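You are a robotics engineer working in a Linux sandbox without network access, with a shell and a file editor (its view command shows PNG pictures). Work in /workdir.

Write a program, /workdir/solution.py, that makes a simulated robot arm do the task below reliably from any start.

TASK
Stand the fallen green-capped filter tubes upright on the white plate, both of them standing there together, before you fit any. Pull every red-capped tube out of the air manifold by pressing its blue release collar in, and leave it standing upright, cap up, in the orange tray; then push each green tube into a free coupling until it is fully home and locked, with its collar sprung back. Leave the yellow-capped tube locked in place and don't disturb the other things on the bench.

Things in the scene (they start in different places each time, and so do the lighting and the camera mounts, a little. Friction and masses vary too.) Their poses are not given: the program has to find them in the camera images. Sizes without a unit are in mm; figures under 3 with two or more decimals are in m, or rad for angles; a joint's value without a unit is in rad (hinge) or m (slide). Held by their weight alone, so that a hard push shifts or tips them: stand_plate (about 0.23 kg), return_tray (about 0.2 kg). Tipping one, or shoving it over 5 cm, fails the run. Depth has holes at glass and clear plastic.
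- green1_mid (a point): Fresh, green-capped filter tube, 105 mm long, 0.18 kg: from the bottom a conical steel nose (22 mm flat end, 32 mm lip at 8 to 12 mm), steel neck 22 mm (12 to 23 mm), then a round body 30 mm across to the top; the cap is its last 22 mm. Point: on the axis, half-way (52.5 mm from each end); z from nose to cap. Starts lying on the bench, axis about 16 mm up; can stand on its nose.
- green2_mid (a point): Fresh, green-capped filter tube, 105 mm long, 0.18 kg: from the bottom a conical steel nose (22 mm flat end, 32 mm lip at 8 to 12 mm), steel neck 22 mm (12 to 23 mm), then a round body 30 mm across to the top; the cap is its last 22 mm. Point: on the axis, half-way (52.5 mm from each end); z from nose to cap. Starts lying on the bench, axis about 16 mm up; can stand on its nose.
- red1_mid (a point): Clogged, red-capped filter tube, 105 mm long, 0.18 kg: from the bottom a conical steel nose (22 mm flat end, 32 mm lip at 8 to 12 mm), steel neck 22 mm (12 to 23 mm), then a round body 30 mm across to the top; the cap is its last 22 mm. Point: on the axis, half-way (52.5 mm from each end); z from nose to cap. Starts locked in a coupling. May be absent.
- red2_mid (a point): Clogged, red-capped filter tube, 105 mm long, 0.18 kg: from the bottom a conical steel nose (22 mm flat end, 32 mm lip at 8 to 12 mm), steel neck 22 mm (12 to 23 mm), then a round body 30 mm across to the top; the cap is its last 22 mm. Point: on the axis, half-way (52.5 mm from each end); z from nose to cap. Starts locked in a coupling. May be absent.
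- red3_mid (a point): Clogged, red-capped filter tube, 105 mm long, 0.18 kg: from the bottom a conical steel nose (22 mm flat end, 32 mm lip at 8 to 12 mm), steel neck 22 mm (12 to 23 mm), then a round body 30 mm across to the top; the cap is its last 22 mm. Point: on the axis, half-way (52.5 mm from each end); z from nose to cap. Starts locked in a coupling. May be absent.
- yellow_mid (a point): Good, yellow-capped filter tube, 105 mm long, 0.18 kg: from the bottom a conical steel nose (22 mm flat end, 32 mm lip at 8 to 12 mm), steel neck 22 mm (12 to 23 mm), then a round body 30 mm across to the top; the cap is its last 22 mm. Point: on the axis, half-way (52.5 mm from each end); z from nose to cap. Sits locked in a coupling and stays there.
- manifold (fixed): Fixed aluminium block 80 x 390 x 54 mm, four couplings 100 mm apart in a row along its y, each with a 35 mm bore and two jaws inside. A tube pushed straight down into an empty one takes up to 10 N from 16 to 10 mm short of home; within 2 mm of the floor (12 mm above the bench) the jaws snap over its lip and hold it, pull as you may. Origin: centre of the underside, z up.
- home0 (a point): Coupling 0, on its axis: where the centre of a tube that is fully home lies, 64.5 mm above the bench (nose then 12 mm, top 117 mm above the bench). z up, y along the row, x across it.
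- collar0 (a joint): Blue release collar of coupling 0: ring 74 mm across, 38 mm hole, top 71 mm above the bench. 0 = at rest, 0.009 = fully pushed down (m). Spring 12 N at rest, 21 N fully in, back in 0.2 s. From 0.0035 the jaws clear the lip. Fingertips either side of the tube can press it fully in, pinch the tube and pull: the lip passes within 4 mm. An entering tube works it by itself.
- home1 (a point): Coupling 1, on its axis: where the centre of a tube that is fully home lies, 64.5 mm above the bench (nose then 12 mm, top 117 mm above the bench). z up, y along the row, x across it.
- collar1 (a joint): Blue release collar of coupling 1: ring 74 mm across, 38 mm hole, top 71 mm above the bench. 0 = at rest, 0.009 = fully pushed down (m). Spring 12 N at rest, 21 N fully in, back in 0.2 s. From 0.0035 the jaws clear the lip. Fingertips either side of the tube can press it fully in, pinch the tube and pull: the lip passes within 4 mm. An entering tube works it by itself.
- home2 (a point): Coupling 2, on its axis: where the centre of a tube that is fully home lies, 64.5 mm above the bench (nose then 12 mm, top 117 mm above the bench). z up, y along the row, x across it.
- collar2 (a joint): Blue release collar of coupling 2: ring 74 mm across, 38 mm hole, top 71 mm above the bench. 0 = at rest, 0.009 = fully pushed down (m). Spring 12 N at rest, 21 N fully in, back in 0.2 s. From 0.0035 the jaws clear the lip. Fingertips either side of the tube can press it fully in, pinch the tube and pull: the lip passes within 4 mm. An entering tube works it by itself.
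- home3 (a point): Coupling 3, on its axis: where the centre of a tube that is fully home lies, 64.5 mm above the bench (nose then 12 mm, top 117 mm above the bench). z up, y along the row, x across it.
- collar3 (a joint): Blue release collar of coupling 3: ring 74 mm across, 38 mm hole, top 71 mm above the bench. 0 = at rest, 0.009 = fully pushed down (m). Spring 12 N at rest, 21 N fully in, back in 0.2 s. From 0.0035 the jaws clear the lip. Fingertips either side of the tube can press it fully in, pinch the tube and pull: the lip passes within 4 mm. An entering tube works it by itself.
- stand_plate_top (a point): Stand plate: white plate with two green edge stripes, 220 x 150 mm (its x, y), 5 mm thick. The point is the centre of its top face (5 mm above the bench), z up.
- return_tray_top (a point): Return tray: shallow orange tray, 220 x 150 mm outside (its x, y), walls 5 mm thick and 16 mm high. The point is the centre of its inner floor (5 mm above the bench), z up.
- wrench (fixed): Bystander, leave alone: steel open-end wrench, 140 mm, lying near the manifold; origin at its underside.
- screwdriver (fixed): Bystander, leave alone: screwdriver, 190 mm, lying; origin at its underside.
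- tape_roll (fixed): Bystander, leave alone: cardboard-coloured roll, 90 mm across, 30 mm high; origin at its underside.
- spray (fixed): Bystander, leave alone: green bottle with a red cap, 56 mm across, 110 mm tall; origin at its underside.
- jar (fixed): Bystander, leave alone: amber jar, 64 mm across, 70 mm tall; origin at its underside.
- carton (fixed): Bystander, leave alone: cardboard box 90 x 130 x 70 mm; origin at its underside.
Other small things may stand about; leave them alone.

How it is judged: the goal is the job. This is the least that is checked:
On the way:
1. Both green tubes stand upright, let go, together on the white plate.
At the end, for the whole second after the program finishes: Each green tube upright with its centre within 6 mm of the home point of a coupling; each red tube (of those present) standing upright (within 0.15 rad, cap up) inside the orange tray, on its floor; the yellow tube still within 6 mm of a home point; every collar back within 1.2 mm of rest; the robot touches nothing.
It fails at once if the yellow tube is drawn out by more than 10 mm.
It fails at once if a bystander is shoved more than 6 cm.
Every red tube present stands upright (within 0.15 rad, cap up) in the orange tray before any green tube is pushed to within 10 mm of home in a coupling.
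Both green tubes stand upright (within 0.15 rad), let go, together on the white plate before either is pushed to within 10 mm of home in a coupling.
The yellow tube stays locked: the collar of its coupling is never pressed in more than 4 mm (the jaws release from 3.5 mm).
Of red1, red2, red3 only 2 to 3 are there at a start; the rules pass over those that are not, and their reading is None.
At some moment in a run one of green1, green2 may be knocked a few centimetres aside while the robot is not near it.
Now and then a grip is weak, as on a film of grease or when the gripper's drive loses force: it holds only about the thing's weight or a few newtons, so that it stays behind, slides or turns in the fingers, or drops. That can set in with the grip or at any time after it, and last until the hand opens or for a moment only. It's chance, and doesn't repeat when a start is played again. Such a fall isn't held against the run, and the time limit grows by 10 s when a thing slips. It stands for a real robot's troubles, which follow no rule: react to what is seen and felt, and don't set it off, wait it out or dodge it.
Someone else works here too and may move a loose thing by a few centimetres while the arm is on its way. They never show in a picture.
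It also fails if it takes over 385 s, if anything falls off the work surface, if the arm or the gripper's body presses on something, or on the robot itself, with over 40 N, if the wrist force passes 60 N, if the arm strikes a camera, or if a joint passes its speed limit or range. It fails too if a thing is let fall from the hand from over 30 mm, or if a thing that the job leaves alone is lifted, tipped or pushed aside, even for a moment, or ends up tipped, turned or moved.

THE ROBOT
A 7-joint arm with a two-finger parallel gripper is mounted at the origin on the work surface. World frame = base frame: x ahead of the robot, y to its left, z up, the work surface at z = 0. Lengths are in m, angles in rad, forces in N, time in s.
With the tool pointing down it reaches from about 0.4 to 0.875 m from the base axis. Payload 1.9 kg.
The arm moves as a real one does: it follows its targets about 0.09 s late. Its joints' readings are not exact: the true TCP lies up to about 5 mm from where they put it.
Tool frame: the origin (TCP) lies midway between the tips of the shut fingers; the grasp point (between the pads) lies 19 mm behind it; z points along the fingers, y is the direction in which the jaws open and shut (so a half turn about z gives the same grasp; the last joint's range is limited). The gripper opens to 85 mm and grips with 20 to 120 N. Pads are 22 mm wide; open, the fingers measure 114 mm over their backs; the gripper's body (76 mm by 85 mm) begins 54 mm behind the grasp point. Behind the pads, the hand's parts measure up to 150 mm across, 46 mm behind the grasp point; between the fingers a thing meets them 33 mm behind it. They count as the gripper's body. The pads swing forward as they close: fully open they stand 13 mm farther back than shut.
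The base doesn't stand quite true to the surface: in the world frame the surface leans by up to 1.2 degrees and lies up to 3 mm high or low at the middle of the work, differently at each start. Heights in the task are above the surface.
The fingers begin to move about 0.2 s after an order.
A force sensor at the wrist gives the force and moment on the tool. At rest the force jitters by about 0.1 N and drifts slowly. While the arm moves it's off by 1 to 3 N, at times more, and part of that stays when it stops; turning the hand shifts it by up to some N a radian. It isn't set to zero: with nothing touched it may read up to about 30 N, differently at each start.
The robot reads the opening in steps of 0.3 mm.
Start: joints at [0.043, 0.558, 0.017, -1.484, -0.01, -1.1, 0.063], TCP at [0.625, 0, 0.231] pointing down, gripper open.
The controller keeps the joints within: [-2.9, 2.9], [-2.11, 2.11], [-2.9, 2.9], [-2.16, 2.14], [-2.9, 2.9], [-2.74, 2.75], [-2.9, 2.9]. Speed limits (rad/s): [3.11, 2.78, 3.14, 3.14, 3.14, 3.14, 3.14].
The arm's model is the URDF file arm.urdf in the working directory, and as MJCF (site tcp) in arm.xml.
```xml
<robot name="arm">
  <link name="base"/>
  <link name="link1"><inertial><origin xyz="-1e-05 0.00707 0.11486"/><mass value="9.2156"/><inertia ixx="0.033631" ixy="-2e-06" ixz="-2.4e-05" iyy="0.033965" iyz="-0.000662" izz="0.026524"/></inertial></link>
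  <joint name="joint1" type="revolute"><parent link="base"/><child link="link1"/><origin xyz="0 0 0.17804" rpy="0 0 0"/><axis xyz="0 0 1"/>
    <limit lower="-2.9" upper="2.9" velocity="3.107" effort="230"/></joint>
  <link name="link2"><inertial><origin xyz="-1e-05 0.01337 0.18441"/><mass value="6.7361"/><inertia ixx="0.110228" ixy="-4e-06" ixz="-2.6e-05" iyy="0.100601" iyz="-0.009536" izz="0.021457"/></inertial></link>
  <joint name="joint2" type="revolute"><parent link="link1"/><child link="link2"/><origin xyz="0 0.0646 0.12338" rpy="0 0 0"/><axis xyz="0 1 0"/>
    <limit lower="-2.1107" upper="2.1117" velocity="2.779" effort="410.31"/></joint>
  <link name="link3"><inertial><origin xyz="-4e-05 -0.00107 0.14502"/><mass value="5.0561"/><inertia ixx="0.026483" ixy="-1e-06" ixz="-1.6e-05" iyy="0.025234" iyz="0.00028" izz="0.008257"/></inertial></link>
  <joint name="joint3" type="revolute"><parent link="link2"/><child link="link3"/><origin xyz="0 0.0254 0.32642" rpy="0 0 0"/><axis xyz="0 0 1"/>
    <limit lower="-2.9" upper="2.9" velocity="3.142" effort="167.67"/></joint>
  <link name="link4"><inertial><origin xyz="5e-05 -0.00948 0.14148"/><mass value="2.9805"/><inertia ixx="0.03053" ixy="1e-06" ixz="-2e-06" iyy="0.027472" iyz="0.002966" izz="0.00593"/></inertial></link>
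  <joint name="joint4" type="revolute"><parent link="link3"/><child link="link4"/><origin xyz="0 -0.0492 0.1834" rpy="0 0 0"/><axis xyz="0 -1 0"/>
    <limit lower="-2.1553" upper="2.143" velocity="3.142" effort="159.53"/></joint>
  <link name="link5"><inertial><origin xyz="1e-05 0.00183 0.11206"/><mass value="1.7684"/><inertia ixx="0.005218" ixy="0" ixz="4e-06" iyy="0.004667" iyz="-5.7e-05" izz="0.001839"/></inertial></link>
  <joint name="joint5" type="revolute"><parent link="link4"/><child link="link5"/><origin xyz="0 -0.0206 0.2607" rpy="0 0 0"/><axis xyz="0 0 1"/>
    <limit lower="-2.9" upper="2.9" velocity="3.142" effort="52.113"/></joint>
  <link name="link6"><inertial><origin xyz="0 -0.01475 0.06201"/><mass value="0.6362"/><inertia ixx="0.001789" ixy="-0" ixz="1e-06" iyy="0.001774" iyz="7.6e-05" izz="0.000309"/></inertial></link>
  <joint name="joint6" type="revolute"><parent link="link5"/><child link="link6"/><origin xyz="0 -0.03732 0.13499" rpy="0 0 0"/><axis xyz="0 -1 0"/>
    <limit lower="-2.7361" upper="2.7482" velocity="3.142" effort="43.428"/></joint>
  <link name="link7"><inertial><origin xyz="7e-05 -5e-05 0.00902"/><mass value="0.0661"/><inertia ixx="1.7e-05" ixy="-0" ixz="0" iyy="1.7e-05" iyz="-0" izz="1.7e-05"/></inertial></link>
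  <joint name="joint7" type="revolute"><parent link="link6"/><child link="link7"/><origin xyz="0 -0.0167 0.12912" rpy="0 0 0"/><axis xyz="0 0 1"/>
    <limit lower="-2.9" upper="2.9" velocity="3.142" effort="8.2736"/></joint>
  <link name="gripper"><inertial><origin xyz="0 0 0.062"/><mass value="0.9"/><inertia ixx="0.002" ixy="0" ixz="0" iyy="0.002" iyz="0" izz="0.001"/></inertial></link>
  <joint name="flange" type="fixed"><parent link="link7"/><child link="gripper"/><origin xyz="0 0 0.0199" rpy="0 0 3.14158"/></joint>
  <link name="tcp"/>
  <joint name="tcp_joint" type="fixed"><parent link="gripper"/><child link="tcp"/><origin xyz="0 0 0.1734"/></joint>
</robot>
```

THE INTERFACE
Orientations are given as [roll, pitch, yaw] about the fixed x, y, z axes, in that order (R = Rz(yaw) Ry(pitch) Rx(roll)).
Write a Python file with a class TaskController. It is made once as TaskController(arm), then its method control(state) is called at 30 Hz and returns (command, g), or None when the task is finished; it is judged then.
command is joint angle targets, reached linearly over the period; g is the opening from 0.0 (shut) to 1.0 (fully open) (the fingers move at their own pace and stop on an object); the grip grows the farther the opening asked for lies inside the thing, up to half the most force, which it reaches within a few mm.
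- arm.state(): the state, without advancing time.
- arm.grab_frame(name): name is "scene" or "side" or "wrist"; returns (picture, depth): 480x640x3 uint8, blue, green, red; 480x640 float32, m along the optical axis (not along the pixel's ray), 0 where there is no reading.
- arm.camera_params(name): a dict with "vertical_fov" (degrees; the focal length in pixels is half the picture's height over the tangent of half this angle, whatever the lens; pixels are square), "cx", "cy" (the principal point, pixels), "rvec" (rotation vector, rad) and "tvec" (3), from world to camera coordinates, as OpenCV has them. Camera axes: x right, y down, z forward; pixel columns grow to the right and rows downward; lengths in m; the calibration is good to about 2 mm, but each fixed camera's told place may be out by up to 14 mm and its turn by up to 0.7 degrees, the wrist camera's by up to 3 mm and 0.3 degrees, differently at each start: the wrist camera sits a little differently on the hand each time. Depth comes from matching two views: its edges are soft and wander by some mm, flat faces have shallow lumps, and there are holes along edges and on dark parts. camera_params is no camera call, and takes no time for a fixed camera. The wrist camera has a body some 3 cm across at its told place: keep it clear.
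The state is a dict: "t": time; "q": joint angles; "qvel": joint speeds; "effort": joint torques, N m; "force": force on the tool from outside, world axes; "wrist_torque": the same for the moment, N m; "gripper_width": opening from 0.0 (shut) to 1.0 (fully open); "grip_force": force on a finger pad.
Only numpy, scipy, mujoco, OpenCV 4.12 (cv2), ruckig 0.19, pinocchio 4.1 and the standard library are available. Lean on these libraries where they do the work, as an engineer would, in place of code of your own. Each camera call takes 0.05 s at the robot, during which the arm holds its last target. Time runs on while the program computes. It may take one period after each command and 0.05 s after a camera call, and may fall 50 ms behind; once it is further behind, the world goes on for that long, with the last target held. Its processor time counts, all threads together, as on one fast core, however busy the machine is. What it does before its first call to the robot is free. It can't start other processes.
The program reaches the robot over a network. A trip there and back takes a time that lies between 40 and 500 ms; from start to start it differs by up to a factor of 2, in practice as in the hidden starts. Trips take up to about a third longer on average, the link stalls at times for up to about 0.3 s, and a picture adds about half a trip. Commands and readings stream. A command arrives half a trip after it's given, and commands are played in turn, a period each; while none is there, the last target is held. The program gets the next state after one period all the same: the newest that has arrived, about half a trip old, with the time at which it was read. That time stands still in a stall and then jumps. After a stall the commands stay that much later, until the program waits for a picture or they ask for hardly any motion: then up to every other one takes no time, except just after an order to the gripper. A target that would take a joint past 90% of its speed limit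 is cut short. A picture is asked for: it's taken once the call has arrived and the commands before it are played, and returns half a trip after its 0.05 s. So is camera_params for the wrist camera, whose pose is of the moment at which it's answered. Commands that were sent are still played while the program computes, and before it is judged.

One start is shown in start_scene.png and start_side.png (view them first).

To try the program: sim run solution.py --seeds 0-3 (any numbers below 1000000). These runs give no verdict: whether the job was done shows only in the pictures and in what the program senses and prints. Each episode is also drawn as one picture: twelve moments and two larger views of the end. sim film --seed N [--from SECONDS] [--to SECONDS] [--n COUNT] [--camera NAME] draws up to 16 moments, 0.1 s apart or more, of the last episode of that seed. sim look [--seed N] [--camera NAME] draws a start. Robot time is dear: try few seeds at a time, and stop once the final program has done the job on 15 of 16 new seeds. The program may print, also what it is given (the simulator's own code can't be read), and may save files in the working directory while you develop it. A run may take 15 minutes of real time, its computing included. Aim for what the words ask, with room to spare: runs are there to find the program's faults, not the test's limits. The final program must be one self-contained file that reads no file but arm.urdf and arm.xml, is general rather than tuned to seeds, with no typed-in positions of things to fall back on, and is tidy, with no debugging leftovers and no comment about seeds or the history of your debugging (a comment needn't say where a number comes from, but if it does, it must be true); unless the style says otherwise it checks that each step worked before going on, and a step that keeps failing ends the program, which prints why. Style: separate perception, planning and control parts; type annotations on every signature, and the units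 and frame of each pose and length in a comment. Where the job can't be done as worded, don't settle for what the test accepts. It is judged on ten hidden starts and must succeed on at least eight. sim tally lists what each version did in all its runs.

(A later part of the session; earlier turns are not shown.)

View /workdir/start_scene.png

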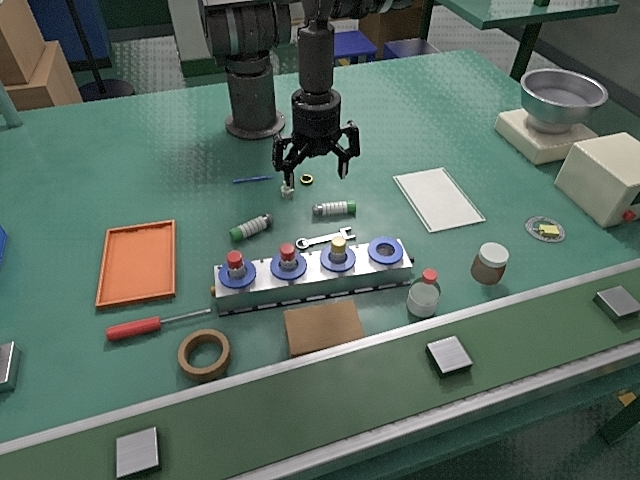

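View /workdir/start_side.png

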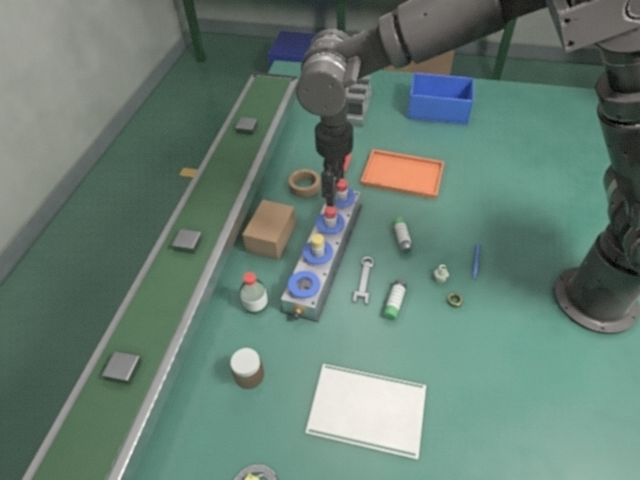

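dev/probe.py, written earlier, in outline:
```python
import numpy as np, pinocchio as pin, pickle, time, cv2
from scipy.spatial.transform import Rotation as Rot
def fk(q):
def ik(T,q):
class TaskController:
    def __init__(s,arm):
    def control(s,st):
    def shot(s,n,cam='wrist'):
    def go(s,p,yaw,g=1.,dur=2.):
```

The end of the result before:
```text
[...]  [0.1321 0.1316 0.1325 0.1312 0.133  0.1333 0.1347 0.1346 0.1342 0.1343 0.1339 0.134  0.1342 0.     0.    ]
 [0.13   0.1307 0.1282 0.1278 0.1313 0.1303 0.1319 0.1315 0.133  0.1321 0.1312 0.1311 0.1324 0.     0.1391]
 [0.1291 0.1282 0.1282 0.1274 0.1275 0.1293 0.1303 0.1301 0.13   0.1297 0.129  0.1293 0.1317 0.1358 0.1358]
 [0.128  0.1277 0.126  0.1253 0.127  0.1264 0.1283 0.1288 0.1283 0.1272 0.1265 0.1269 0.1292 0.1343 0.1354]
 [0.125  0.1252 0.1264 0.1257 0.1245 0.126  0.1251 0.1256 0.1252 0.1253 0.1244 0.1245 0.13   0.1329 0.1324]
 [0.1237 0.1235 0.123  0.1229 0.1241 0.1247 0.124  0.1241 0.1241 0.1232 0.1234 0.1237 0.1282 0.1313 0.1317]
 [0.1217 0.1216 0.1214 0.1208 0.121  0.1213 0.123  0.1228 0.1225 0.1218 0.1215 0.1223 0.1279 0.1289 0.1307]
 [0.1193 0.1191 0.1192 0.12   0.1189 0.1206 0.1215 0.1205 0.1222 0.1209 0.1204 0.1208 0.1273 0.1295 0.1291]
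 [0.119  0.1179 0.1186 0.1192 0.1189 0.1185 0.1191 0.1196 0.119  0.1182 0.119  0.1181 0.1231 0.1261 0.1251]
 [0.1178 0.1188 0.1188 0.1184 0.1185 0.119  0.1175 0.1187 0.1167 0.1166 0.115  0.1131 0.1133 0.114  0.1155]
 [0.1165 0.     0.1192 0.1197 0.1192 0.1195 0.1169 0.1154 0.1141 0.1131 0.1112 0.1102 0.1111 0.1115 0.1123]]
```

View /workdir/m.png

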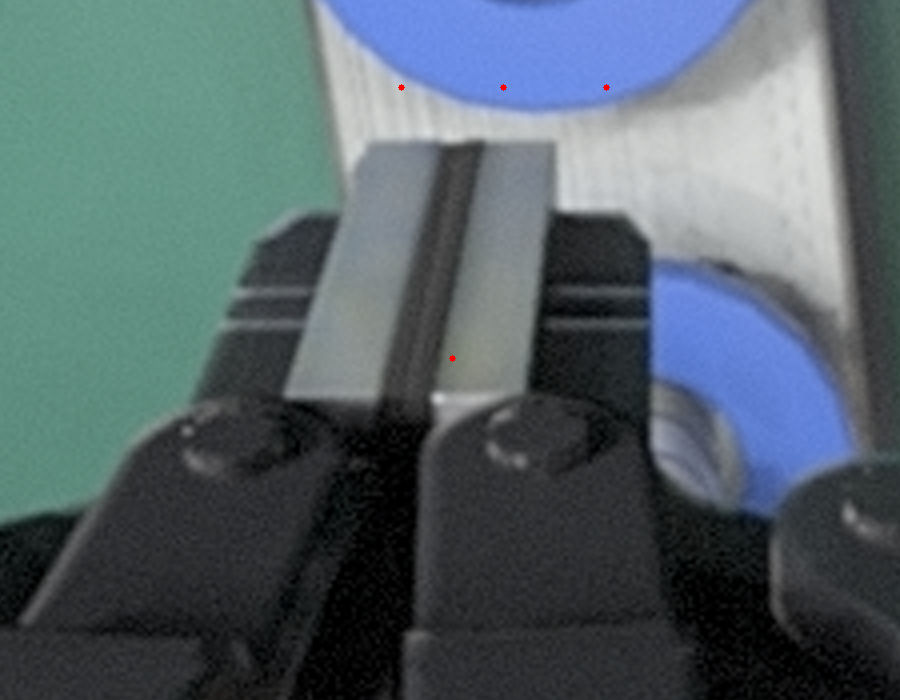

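```bash
cd /workdir; cat > dev/p0_head.py <<'E'
"""Swap the filter tubes of an air manifold with a 7-joint arm and a parallel gripper.

The red tubes go into the tray, the green tubes are stood on the plate and then fitted.
Three parts: PERCEPTION turns pictures into poses, PLANNING turns poses into joint paths, and
CONTROL plays the paths, feels for contact and checks every step.

Units are m, rad, N and s. A pose is a 4 x 4 matrix. Frames:
  world  the robot's base: x ahead, y left, z up; a "height" is measured from the bench instead
  tool   origin at the TCP, z along the fingers, y along the jaws, x towards the wrist camera
"""
from __future__ import annotations

import itertools
from collections.abc import Callable, Generator, Iterable, Iterator
from dataclasses import dataclass
from typing import Any, TypeVar

import cv2
import numpy as np
import pinocchio as pin
import ruckig
from scipy.interpolate import BSpline
from scipy.optimize import least_squares
from scipy.spatial.transform import Rotation

Array = np.ndarray
Command = tuple[Array, float]  # joint targets (rad) and opening (0 shut to 1 open)
Result = TypeVar("Result")
Steps = Generator[Command, None, Result]  # an action: one command a period, then its result

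PERIOD = 1 / 30  # s

# Sizes of the things, m.
TUBE_LENGTH = 0.105
TUBE_RADIUS = 0.015
LIP_RADIUS = 0.016
CAP_LENGTH = 0.022
BODY_LENGTH = 0.082  # the round body, cap included
COLLAR_RADIUS = 0.037
COLLAR_THICKNESS = 0.008
COLLAR_TRAVEL = 0.009
COUPLING_PITCH = 0.100
STAND_SIZE = np.array([0.220, 0.150])  # plate and tray alike

# Heights above the bench, m.
COLLAR_HEIGHT = 0.071
HOME_TOP_HEIGHT = 0.117  # top of a tube that is fully home
STAND_HEIGHT = 0.005  # top of the plate, floor of the tray

FULL_OPENING = 0.085  # m


class StepFailed(Exception):
    """A step did not work; the job may try it again."""


class JobFailed(Exception):
    """The job cannot go on."""


def unit(vector: Array) -> Array:
    """The vector scaled to length 1."""
    return vector / np.linalg.norm(vector)


def across(vector: Array, axis: Array) -> Array:
    """The part of a vector (or of each row) square to a unit axis."""
    return vector - np.multiply.outer(vector @ axis, axis)


def make_pose(origin: Array, z_axis: Array, x_hint: Array) -> Array:
    """The pose at origin (m) with this z axis and its x axis as near to x_hint as can be."""
    z_axis = unit(z_axis)
    x_axis = unit(across(x_hint, z_axis))
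    pose = np.eye(4)
    pose[:3] = np.column_stack([x_axis, np.cross(z_axis, x_axis), z_axis, origin])
    return pose


def shifted(pose: Array, offset: Array) -> Array:
    """The pose moved by an offset (m, in the frame that the pose is given in)."""
    moved = pose.copy()
    moved[:3, 3] += offset
    return moved


def transform(pose: Array, points: Array) -> Array:
    """Points (m) taken from the pose's own frame to the frame that the pose is given in."""
    return points @ pose[:3, :3].T + pose[:3, 3]


def heading(angle: float) -> Array:
    """The level unit vector at an angle (rad) from world x."""
    return np.array([np.cos(angle), np.sin(angle), 0.0])


E
cat > dev/p1_perc.py <<'E'
# ======================================================================================
# PERCEPTION
# ======================================================================================

# Centre and half-width of the hue (OpenCV's 0 to 180), and the least saturation.
COLOURS = {
    "red": (178, 8, 85),
    "orange": (11, 7, 85),
    "yellow": (27, 8, 65),
    "green": (63, 11, 70),
    "bench": (82, 18, 35),
    "blue": (113, 12, 70),
}


@dataclass(frozen=True)
class Bench:
    """The plane of the bench, world frame."""

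    up: Array  # unit normal
    offset: float  # m, along the normal

    def height(self, points: Array) -> Array:
        """Height (m) of world points (m) above the bench."""
        return points @ self.up - self.offset

    def at_height(self, point: Array, height: float) -> Array:
        """The world point (m) straight above or below a world point, at this height (m)."""
        return point + (height - self.height(point)) * self.up


@dataclass(frozen=True)
class Tube:
    """A filter tube, in the world frame or, while it is held, in the tool frame."""

    colour: str
    centre: Array  # m
    axis: Array  # unit vector from nose to cap

    @property
    def top(self) -> Array:
        """Centre of the cap's end face, m."""
        return self.centre + self.axis * TUBE_LENGTH / 2

    @property
    def nose(self) -> Array:
        """Centre of the nose's end face, m."""
        return self.centre - self.axis * TUBE_LENGTH / 2

    @property
    def upright(self) -> bool:
        """Whether it stands cap up (world frame only)."""
        return bool(self.axis[2] > np.cos(0.15))

    def seen_from(self, pose: Array) -> Tube:
        """The same tube in the frame of a pose."""
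        return self.carried_by(np.linalg.inv(pose))

    def carried_by(self, pose: Array) -> Tube:
        """This tube, given in the frame of a pose, in the frame that the pose is given in."""
        return Tube(self.colour, transform(pose, self.centre), pose[:3, :3] @ self.axis)


@dataclass(frozen=True)
class Stand:
    """The plate or the tray, world frame."""

    centre: Array  # m, on the face that tubes stand on
    along: Array  # unit vector along its long side
    sideways: Array  # unit vector along its short side

    def margin(self, point: Array) -> float:
        """How far (m) a world point (m) lies inside the outline; negative outside."""
        offset = point - self.centre
        return float(np.min(STAND_SIZE / 2 - np.abs([offset @ self.along, offset @ self.sideways])))


class View:
    """One colour and depth picture, as world points with heights above the bench."""

    def __init__(self, picture: Array, depth: Array, lens: dict[str, Any], camera: Array,
                 bench: Bench, tool: Array | None = None) -> None:
        """camera, tool: world poses (tool for the wrist camera only); bench: a first guess."""
        self.picture, self.camera, self.tool = picture, camera, tool
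        self.hsv = cv2.cvtColor(cv2.GaussianBlur(picture, (3, 3), 0), cv2.COLOR_BGR2HSV)
        self.focal = depth.shape[0] / 2 / np.tan(np.radians(lens["vertical_fov"]) / 2)  # pixels
        self.principal = np.array([lens["cx"], lens["cy"]])  # pixels
        self.depth = cv2.medianBlur(depth, 3)  # m
        self.valid = self.depth > 0
        pixels = np.indices(depth.shape, np.float32)[::-1].transpose(1, 2, 0)
        self.points = self.rays(pixels) * self.depth[..., None] + camera[:3, 3]  # m, world
        self.bench = self._fit_bench(bench)
        self.heights = self.bench.height(self.points)  # m

    def rays(self, pixels: Array) -> Array:
        """World directions through pixels (column, row), 1 m long along the optical axis."""
        return (pixels - self.principal) / self.focal @ self.camera[:3, :2].T + self.camera[:3, 2]

    def project(self, points: Array) -> Array:
        """The pixels (column, row) at which world points (m) appear."""
        local = transform(np.linalg.inv(self.camera), points)
        return local[..., :2] / local[..., 2:] * self.focal + self.principal

    def meet_level(self, pixels: Array, height: float) -> Array:
        """World points (m) where the rays through pixels reach a height (m)."""
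        rays, eye = self.rays(pixels), self.camera[:3, 3]
        return eye + rays * ((height - self.bench.height(eye)) / (rays @ self.bench.up))[..., None]

    def mask(self, colour: str) -> Array:
        """The pixels of one of COLOURS, or the white ones."""
        hue, saturation, value = cv2.split(self.hsv)
        if colour == "white":
            return (saturation < 50) & (value > 95)
        centre, width, least = COLOURS[colour]
        off_hue = np.abs((hue.astype(np.int16) - centre + 90) % 180 - 90)
        return (off_hue <= width) & (saturation >= least) & (value > 40)

    def area(self, mask: Array) -> float:
        """The area (m^2) that the pixels with a depth reading cover, square to the camera."""
        return float(np.sum(self.depth[mask] ** 2) / self.focal**2)

    def _fit_bench(self, guess: Bench) -> Bench:
        """Fit a plane to the bench-coloured points near the guess."""
        points = self.points[::4, ::4][(self.valid & self.mask("bench"))[::4, ::4]]
        points = points[np.linalg.norm(points[:, :2], axis=1) < 1.0]
        bench = guess
        for band in (0.03, 0.012, 0.005, 0.0025, 0.002):  # m
            near = points[np.abs(bench.height(points)) < band]
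            if len(near) < 300:
                break
            middle = near.mean(axis=0)
            spread, axes = np.linalg.eigh(np.cov(near.T))
            up = axes[:, 0] * np.sign(axes[2, 0]) if spread[1] > 0.02**2 else guess.up
            bench = Bench(up, float(middle @ up))
        return bench


def blobs(mask: Array, least_pixels: int) -> Iterator[Array]:
    """The connected parts of a mask that have at least so many pixels."""
    count, labels, stats, _ = cv2.connectedComponentsWithStats(mask.astype(np.uint8))
    for label in range(1, count):
        if stats[label, cv2.CC_STAT_AREA] >= least_pixels:
            yield labels == label


def morph(mask: Array, operation: int, size: int) -> Array:
    """An OpenCV morphological operation on a mask, with a square of size pixels."""
    return cv2.morphologyEx(mask.astype(np.uint8), operation, np.ones((size, size), np.uint8)) > 0


def find_stand(view: View, colour: str) -> Stand | None:
    """The white plate or the orange tray, if the whole of it is in the picture."""
    mask = view.mask(colour) & view.valid & (view.heights > 0.002) & (view.heights < 0.022)
    for blob in blobs(morph(morph(mask, cv2.MORPH_CLOSE, 3), cv2.MORPH_OPEN, 5), 1500):
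        points = view.points[blob & mask]
        corners = cv2.boxPoints(cv2.minAreaRect(points[:, :2].astype(np.float32)))
        sides = sorted((corners[1] - corners[0], corners[2] - corners[1]), key=np.linalg.norm)
        size = np.linalg.norm(sides[::-1], axis=1)
        if np.all(np.abs(size - STAND_SIZE) < (0.018, 0.030)):
            centre = view.bench.at_height(np.append(corners.mean(axis=0), 0.0), STAND_HEIGHT)
            along = unit(across(np.append(sides[1], 0.0), view.bench.up))
            along *= np.sign(along @ centre)
            return Stand(centre, along, np.cross(view.bench.up, along))
    return None


def stand_is_under(view: View, colour: str, spot: Array) -> bool:
    """Whether the flat face of the plate or tray is seen all round a world point (m)."""
    near = np.linalg.norm(view.points - spot, axis=2) < 0.030
    near &= view.valid & (view.heights < 0.02)
    face = near & view.mask(colour) & (np.abs(view.heights - STAND_HEIGHT) < 0.003)
    return bool(near.sum() > 300 and face.sum() > 0.85 * near.sum())


def collar_mask(view: View) -> Array:
    """The blue pixels at about the height of the collars."""
    return view.mask("blue") & view.valid & (np.abs(view.heights - COLLAR_HEIGHT) < 0.012)


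def find_collars_roughly(view: View) -> list[Array] | None:
    """World points (m) of all four collars in the order of their row, if all are seen."""
    middles = []
    for blob in blobs(morph(collar_mask(view), cv2.MORPH_CLOSE, 3), 120):
        points = view.points[blob & view.valid][:, :2].astype(np.float32)
        middle, radius = cv2.minEnclosingCircle(points)
        if 0.025 < radius < 0.055:
            middles.append(view.bench.at_height(np.append(middle, 0.0), COLLAR_HEIGHT))
    middles.sort(key=lambda middle: middle[1])
    if len(middles) != 4:
        return None
    gaps = np.linalg.norm(np.diff(middles, axis=0), axis=1)
    return middles if np.all(np.abs(gaps - COUPLING_PITCH) < 0.025) else None


def measure_collar(view: View, guess: Array) -> Array | None:
    """Centre of the top face (m, world) of the collar near a guess, from its outline."""
    near = np.linalg.norm(view.points - guess, axis=2) < 0.055
    face = morph(collar_mask(view) & near, cv2.MORPH_ERODE, 5)
    if face.sum() < 400:
        return None
    height = float(np.median(view.heights[face]))
    blueness = view.picture[..., 0].astype(np.float32) - view.picture[..., 1]
    blue = cv2.GaussianBlur(blueness, (3, 3), 0) > np.median(blueness[face]) / 2
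    blue[[0, -1]] = blue[:, [0, -1]] = True
    edge = (blue & ~morph(blue, cv2.MORPH_ERODE, 3))[2:-2, 2:-2]
    pixels = np.argwhere(edge)[:, ::-1] + 2.0
    upper = view.meet_level(pixels, height)[:, :2]
    lower = view.meet_level(pixels, height - COLLAR_THICKNESS)[:, :2]

    def misfit(circle: Array, keep: Array) -> Array:
        """The outline is the upper rim on the far side and the lower rim on the near side."""
        radii = [np.linalg.norm(rim[keep] - circle[:2], axis=1) for rim in (upper, lower)]
        return np.minimum(*radii) - circle[2]

    everything = np.ones(len(pixels), bool)
    start = min(([*(guess[:2] + step), COLLAR_RADIUS]
                 for step in itertools.product(np.arange(-0.024, 0.025, 0.003), repeat=2)),
                key=lambda circle: -np.sum(np.abs(misfit(np.array(circle), everything)) < 0.002))
    circle = np.array(start)
    for band in (0.004, 0.002, 0.001):  # m
        keep = np.abs(misfit(circle, everything)) < band
        if keep.sum() < 80:
            return None
        circle = least_squares(misfit, circle, args=(keep,), loss="soft_l1", f_scale=0.0005).x
    bearings = np.arctan2(*(upper[keep] - circle[:2]).T)
    sectors_seen = np.count_nonzero(np.histogram(bearings, 12, (-np.pi, np.pi))[0] > 3)
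    if sectors_seen < 7 or abs(circle[2] - COLLAR_RADIUS) > 0.002:
        return None
    return view.bench.at_height(np.append(circle[:2], guess[2]), height)


def cap_outline_centre(view: View, tube: Tube) -> Array:
    """The pixel at the middle of the outline that this tube's cap would have."""
    turn = np.linspace(0, 2 * np.pi, 32, endpoint=False)
    rims = [np.column_stack([TUBE_RADIUS * np.cos(turn), TUBE_RADIUS * np.sin(turn), 0 * turn - z])
            for z in (0.0, CAP_LENGTH)]
    frame = make_pose(tube.top, tube.axis, np.eye(3)[np.argmin(np.abs(tube.axis))])
    pixels = view.project(transform(frame, np.vstack(rims)))
    moments = cv2.moments(cv2.convexHull(pixels.astype(np.float32)))
    return np.array([moments["m10"], moments["m01"]]) / moments["m00"]


def fit_standing_tube(view: View, colour: str, cap: Array) -> Tube | None:
    """The upright tube whose cap is this blob, if the blob has a level, round end face."""
    core = morph(cap, cv2.MORPH_ERODE, 5) & view.valid
    if core.sum() < 40:
        return None
    height = float(np.percentile(view.heights[core], 70))
    face = core & (np.abs(view.heights - height) < 0.0015)
    if height < TUBE_LENGTH - 0.004 or view.area(face) < 0.4 * np.pi * TUBE_RADIUS**2:
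        return None
    height = float(np.median(view.heights[face]))
    seen = np.argwhere(cap).mean(axis=0)[::-1]
    pixel = seen.copy()
    for _ in range(4):
        top = view.meet_level(pixel, height)
        tube = Tube(colour, top - view.bench.up * TUBE_LENGTH / 2, view.bench.up)
        pixel += seen - cap_outline_centre(view, tube)
    return tube


def fit_cylinder(points: Array, tube: Tube) -> tuple[Tube, Array]:
    """Move a tube sideways and turn it to fit points (m) on its body; also marks those that fit."""
    frame = make_pose(tube.centre, tube.axis, np.eye(3)[np.argmin(np.abs(tube.axis))])
    local = transform(np.linalg.inv(frame), points)

    def misfit(line: Array, keep: Array) -> Array:
        """Distance (m) from the surface; line is a sideways shift (m) and a slope."""
        offsets = local[keep] - np.append(line[:2], 0.0)
        return np.linalg.norm(across(offsets, unit(np.append(line[2:], 1.0))), axis=1) - TUBE_RADIUS

    line = np.zeros(4)
    on_body = np.abs(local[:, 2] - (TUBE_LENGTH - BODY_LENGTH) / 2) < BODY_LENGTH / 2 - 0.004
    keep = on_body.copy()
    for band in (0.005, 0.003, 0.002):  # m
        keep[on_body] = np.abs(misfit(line, on_body)) < band
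        if keep.sum() < 20:
            break
        line = least_squares(misfit, line, args=(keep,), loss="soft_l1", f_scale=0.001,
                             x_scale=(1, 1, 30, 30)).x
    fitted = Tube(tube.colour, np.append(line[:2], 0.0), unit(np.append(line[2:], 1.0)))
    return fitted.carried_by(frame), keep


def fit_fallen_tube(view: View, colour: str, cap: Array) -> Tube | None:
    """The lying or leaning tube whose cap is this blob, if a white body of its size adjoins it."""
    pixel = np.argwhere(cap).mean(axis=0)[::-1]
    ray = view.rays(pixel)
    middle = view.camera[:3, 3] + ray * (np.median(view.depth[cap & view.valid]) + 0.012)
    near = view.valid & (view.heights > 0.012) & (np.linalg.norm(view.points - middle, axis=2) < 0.08)
    body = near & view.mask("white")
    if body.sum() < 100:
        return None
    stride = max(1, body.sum() // 800)
    points = view.points[body][::stride]
    axes = np.array([heading(yaw) * np.cos(pitch) + (0, 0, np.sin(pitch))
                     for pitch in np.radians(np.arange(-48, 81, 8))
                     for yaw in np.radians(np.arange(0, 360, 6))])
    down = (middle - points) @ axes.T
    radii = np.sqrt(np.maximum(np.sum((points - middle) ** 2, axis=1)[:, None] - down**2, 0))
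    votes = np.exp(-(((radii - TUBE_RADIUS) / 0.003) ** 2)) * (down > 0.012) * (down < 0.07)
    axis = axes[np.argmax(votes.sum(axis=0))]
    tube = Tube(colour, middle - axis * (TUBE_LENGTH - CAP_LENGTH) / 2, axis)
    tube, keep = fit_cylinder(np.vstack([points, view.points[cap & view.valid][::stride]]), tube)
    keep = keep[:len(points)]
    if view.area(body) * keep.mean() < 0.0006 or np.ptp(points[keep] @ tube.axis) < 0.035:
        return None
    for _ in range(2):
        now = cap_outline_centre(view, tube)
        ahead = Tube(colour, tube.centre + 0.001 * tube.axis, tube.axis)
        rate = (cap_outline_centre(view, ahead) - now) / 0.001  # pixels a metre
        tube = Tube(colour, tube.centre + tube.axis * ((pixel - now) @ rate) / (rate @ rate), tube.axis)
    return tube


def find_tubes(view: View, colour: str) -> list[Tube]:
    """The tubes with a cap of this colour in a wrist picture, world frame."""
    raised = morph(view.valid & (view.heights > 0.011), cv2.MORPH_DILATE, 5) | ~view.valid
    tubes = []
    for cap in blobs(morph(view.mask(colour) & raised, cv2.MORPH_OPEN, 3), 120):
        read = cap & view.valid
        if read.sum() < 60 or cap[[0, -1]].any() or cap[:, [0, -1]].any():
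            continue
        if 0.0003 < view.area(read) * cap.sum() / read.sum() < 0.0014:  # m^2
            tube = fit_standing_tube(view, colour, cap) or fit_fallen_tube(view, colour, cap)
            if tube is not None:
                tubes.append(tube)
    return tubes


def find_held_tube(view: View, expected: Tube) -> Tube | None:
    """The tube between the fingers, tool frame, however it has slid or turned from expected."""
    local = transform(np.linalg.inv(view.tool), view.points)
    between = view.valid & (np.abs(local[..., 1]) < 0.011) & (local[..., 2] > -0.055)
    between &= np.linalg.norm(local - (0, 0, -0.015), axis=2) < TUBE_LENGTH
    cap = morph(between & view.mask(expected.colour), cv2.MORPH_OPEN, 3)
    body = cap | (between & view.mask("white"))
    if body.sum() < 500:
        return None
    points = local[body][::max(1, body.sum() // 1200)]

    # The pads keep the axis in the tool's x-z plane: vote on its direction and offset there.
    eye = transform(np.linalg.inv(view.tool), view.camera[:3, 3])
    bulge = np.sqrt(TUBE_RADIUS**2 - points[:, 1] ** 2)
    best_votes, tube = 0, expected
    for angle in np.radians(np.arange(0, 180, 2)):
        axis = np.array([np.sin(angle), 0.0, np.cos(angle)])
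        facing = unit(across(eye * (1, 0, 1), axis))
        votes, edges = np.histogram(points @ facing - bulge, np.arange(-0.05, 0.05, 0.001))
        votes = np.convolve(votes, [1, 2, 1], "same")
        if votes.max() > best_votes:
            best_votes = votes.max()
            centre = axis * (expected.centre @ axis) + facing * (edges[votes.argmax()] + 0.0005)
            tube = Tube(expected.colour, centre, axis * np.sign(axis @ expected.axis))

    # Along the axis, go by the end of the cap if that is in sight, otherwise by the nose.
    radii = np.linalg.norm(across(local - tube.centre, tube.axis), axis=2)
    on_tube = between & (radii < LIP_RADIUS + 0.003)
    stations = (local - tube.centre) @ tube.axis
    if (on_tube & body).sum() < 500:
        return None
    if (on_tube & cap).sum() > 300:
        sign = 1.0 if stations[on_tube & cap].mean() >= stations[on_tube & body].mean() else -1.0
        seam = np.percentile(sign * stations[on_tube & cap], 1)
        slide = sign * (seam + CAP_LENGTH - TUBE_LENGTH / 2)
    else:
        sign, slide = 1.0, np.percentile(stations[on_tube], 0.3) + TUBE_LENGTH / 2
    tube, keep = fit_cylinder(points, Tube(tube.colour, tube.centre + slide * tube.axis, sign * tube.axis))
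    return tube if keep.sum() > 0.3 * len(points) else None


def calibrate_mount(mount: Array, views: list[View], collars: list[dict[int, Array]]) -> Array:
    """The wrist camera's pose in the tool frame, corrected from its told value, mount.

    The views differ by turns of the last joint; collars holds what was measured in each (m,
    world), by coupling. With the right mount the collars and the bench agree among the views.
    """
    def corrected(change: Array) -> Array:
        """The mount after a shift (m) and a turn (rad), both in the tool frame."""
        pose = shifted(mount, change[:3])
        pose[:3, :3] = Rotation.from_rotvec(change[3:]).as_matrix() @ mount[:3, :3]
        return pose

    def misfit(change: Array) -> Array:
        """Disagreements, and the change itself, in units of their expected size."""
        moves = [view.tool @ corrected(change) @ np.linalg.inv(view.camera) for view in views]
        ups = np.array([move[:3, :3] @ view.bench.up for move, view in zip(moves, views)])
        terms = [change[:3] / 0.003, change[3:] / 0.005, (ups - ups.mean(axis=0)).ravel() / 0.001]
        for index in set().union(*collars):
            points = np.array([transform(move, seen[index])
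                               for move, seen in zip(moves, collars) if index in seen])
            terms.append((points - points.mean(axis=0)).ravel() / 0.0003)
        return np.concatenate(terms)

    return corrected(least_squares(misfit, np.zeros(6), loss="soft_l1", x_scale=0.001).x)


class HeightMap:
    """The height (m) of whatever was last seen over each square of the bench."""

    CELL = 0.003  # m
    CORNER = np.array([-0.3, -1.05])  # m, world x and y
    SHAPE = (500, 700)

    def __init__(self) -> None:
        self.heights = np.zeros(self.SHAPE, np.float32)

    def cells(self, points: Array) -> tuple[Array, Array]:
        """The rows and columns under world points (m)."""
        index = ((points[..., :2] - self.CORNER) / self.CELL).astype(int)
        return index[..., 0].clip(0, self.SHAPE[0] - 1), index[..., 1].clip(0, self.SHAPE[1] - 1)

    def update(self, view: View, held: Tube | None = None) -> None:
        """Enter what a picture shows, except the robot and a held tube (tool frame)."""
        steep = cv2.morphologyEx(view.depth, cv2.MORPH_GRADIENT, np.ones((3, 3), np.uint8))
        usable = view.valid & (steep < 0.025 * view.depth) & (np.abs(view.heights - 0.09) < 0.11)
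        points, heights = view.points[usable], view.heights[usable]
        if view.tool is not None:
            local = transform(np.linalg.inv(view.tool), points)
            outside = local[:, 2] > 0.012
            if held is not None:
                offsets = local - held.centre
                outside &= ((np.linalg.norm(across(offsets, held.axis), axis=1) > 0.03)
                            | (np.abs(offsets @ held.axis) > TUBE_LENGTH / 2 + 0.01))
            points, heights = points[outside], heights[outside]
        seen = np.full(self.SHAPE, -1.0, np.float32)
        np.maximum.at(seen, self.cells(points), np.where(heights < 0.003, 0, heights).astype(np.float32))
        self.heights = np.where(seen < 0, self.heights, seen)

    def footprint(self, tube: Tube, radius: float) -> Array:
        """The squares within radius (m) of a tube's axis (world frame)."""
        rows, columns = self.cells(np.array([tube.nose, tube.top]))
        ends = [(int(column), int(row)) for row, column in zip(rows, columns)]
        return cv2.line(np.zeros(self.SHAPE, np.uint8), *ends, 1, round(2 * radius / self.CELL)) > 0

    def without(self, tube: Tube, bench: Bench) -> HeightMap:
        """A copy of the map with a tube (world frame) taken off whatever it rests on."""
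        ends = bench.height(np.array([tube.nose, tube.top]))
        support = max(0.0, ends.min() - (0.0 if tube.upright else LIP_RADIUS))
        taken = self.footprint(tube, LIP_RADIUS + 0.007) & (self.heights < ends.max() + 0.021)
        copy = HeightMap()
        copy.heights = np.where(taken, np.minimum(self.heights, np.float32(support)), self.heights)
        return copy

    def add(self, tube: Tube, bench: Bench) -> None:
        """Enter a tube (world frame) that was just put down."""
        height = bench.height(tube.top) + (0.0 if tube.upright else TUBE_RADIUS)
        self.heights[self.footprint(tube, LIP_RADIUS)] = height

    def widened(self, margin: float) -> Array:
        """The heights (m) with every thing grown sideways by margin (m)."""
        size = 2 * round(margin / self.CELL) + 1
        return cv2.dilate(self.heights, cv2.getStructuringElement(cv2.MORPH_ELLIPSE, (size, size)))


E
cat dev/p0_head.py dev/p1_perc.py > dev/perc.py
cat > dev/c.py <<'E'
import sys;sys.path.insert(0,'dev')
from probe import fk
from perc import *
import glob,pickle,time
np.set_printoptions(precision=4,suppress=True,linewidth=150)
o=pickle.load(open(sorted(glob.glob('data/probe*'))[-1],'rb'))
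V={};hm=HeightMap();C={}
for n,v in o.items():
    if n=='log':continue
    p=v['p'];R=cv2.Rodrigues(np.array(p['rvec'],float))[0];T=np.eye(4);T[:3,:3]=R.T;T[:3,3]=-R.T@np.array(p['tvec'])
    t=time.process_time();w=V[n]=View(v['im'],v['d'],p,T,Bench(np.array([0,0,1.]),0),fk(v['q']) if n[0]=='w' else None);t1=time.process_time()
    if n[-1]!='2' or n[0]=='w':hm.update(w)
    t2=time.process_time()
    print(n,w.bench,t1-t,t2-t1)
    for c in('white','orange'):print('  ',c,find_stand(w,c))
    r=find_collars_roughly(w);print('  ',r)
    if n=='scene':g=r
    if n[0]=='w':
        t=time.process_time();C[n]={i:m for i,c in enumerate(g) if (m:=measure_collar(w,c)) is not None};print('  ',C[n],time.process_time()-t)
        for c in('red','green','yellow'):
            t=time.process_time();print('  ',find_tubes(w,c),time.process_time()-t)
ks=['w4','w5','w6'];m=np.linalg.inv(V['w4'].tool)@V['w4'].camera
m2=calibrate_mount(m,[V[k] for k in ks],[C[k] for k in ks]);print(m2-m)
cv2.imwrite('m.png',cv2.resize(cv2.applyColorMap((hm.heights/.13*255).clip(0,255).astype('u1'),cv2.COLORMAP_TURBO)[::-1,::-1],None,fx=2,fy=2))
E
OMP_NUM_THREADS=1 OPENBLAS_NUM_THREADS=1 python3 dev/c.py
```

View /workdir/m.png

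```text
scene Bench(up=array([ 0.0141, -0.0052,  0.9999]), offset=0.0025811342454779727) 0.037823306000000056 0.02908889399999992
   white None
   orange Stand(centre=array([ 0.5074, -0.3493, -0.0014]), along=array([ 0.9999,  0.0071, -0.014 ]), sideways=array([-0.007 ,  1.    ,  0.0053]))
   None
side Bench(up=array([0.0219, 0.0034, 0.9998]), offset=0.013938772613921034) 0.023785378999999995 0.011621203999999996
   white Stand(centre=array([0.4814, 0.3471, 0.0072]), along=array([ 0.9996,  0.02  , -0.022 ]), sideways=array([-0.0201,  0.9998, -0.0029]))
   orange Stand(centre=array([ 0.501 , -0.3466,  0.0091]), along=array([ 0.9997,  0.0074, -0.0219]), sideways=array([-0.0075,  1.    , -0.0032]))
   [array([ 0.6767, -0.1246,  0.0705]), array([ 0.6675, -0.0256,  0.0704]), array([0.6579, 0.0736, 0.0703]), array([0.648 , 0.1756, 0.0702])]
wrist Bench(up=array([0.01  , 0.0029, 0.9999]), offset=0.009036586712494833) 0.014560068000000093 0.038890194999999905
   white None
   orange None
   [array([ 0.6851, -0.118 ,  0.0735]), array([ 0.6728, -0.0174,  0.0734]), array([0.6603, 0.0835, 0.0732]), array([0.6469, 0.1744, 0.0731])]
Traceback (most recent call last):
  File "/workdir/dev/c.py", line 19, in <module>
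    t=time.process_time();C[n]={i:m for i,c in enumerate(g) if (m:=measure_collar(w,c)) is not None};print('  ',C[n],time.process_time()-t)
                                               ~~~~~~~~~^^^
TypeError: 'NoneType' object is not iterable
```

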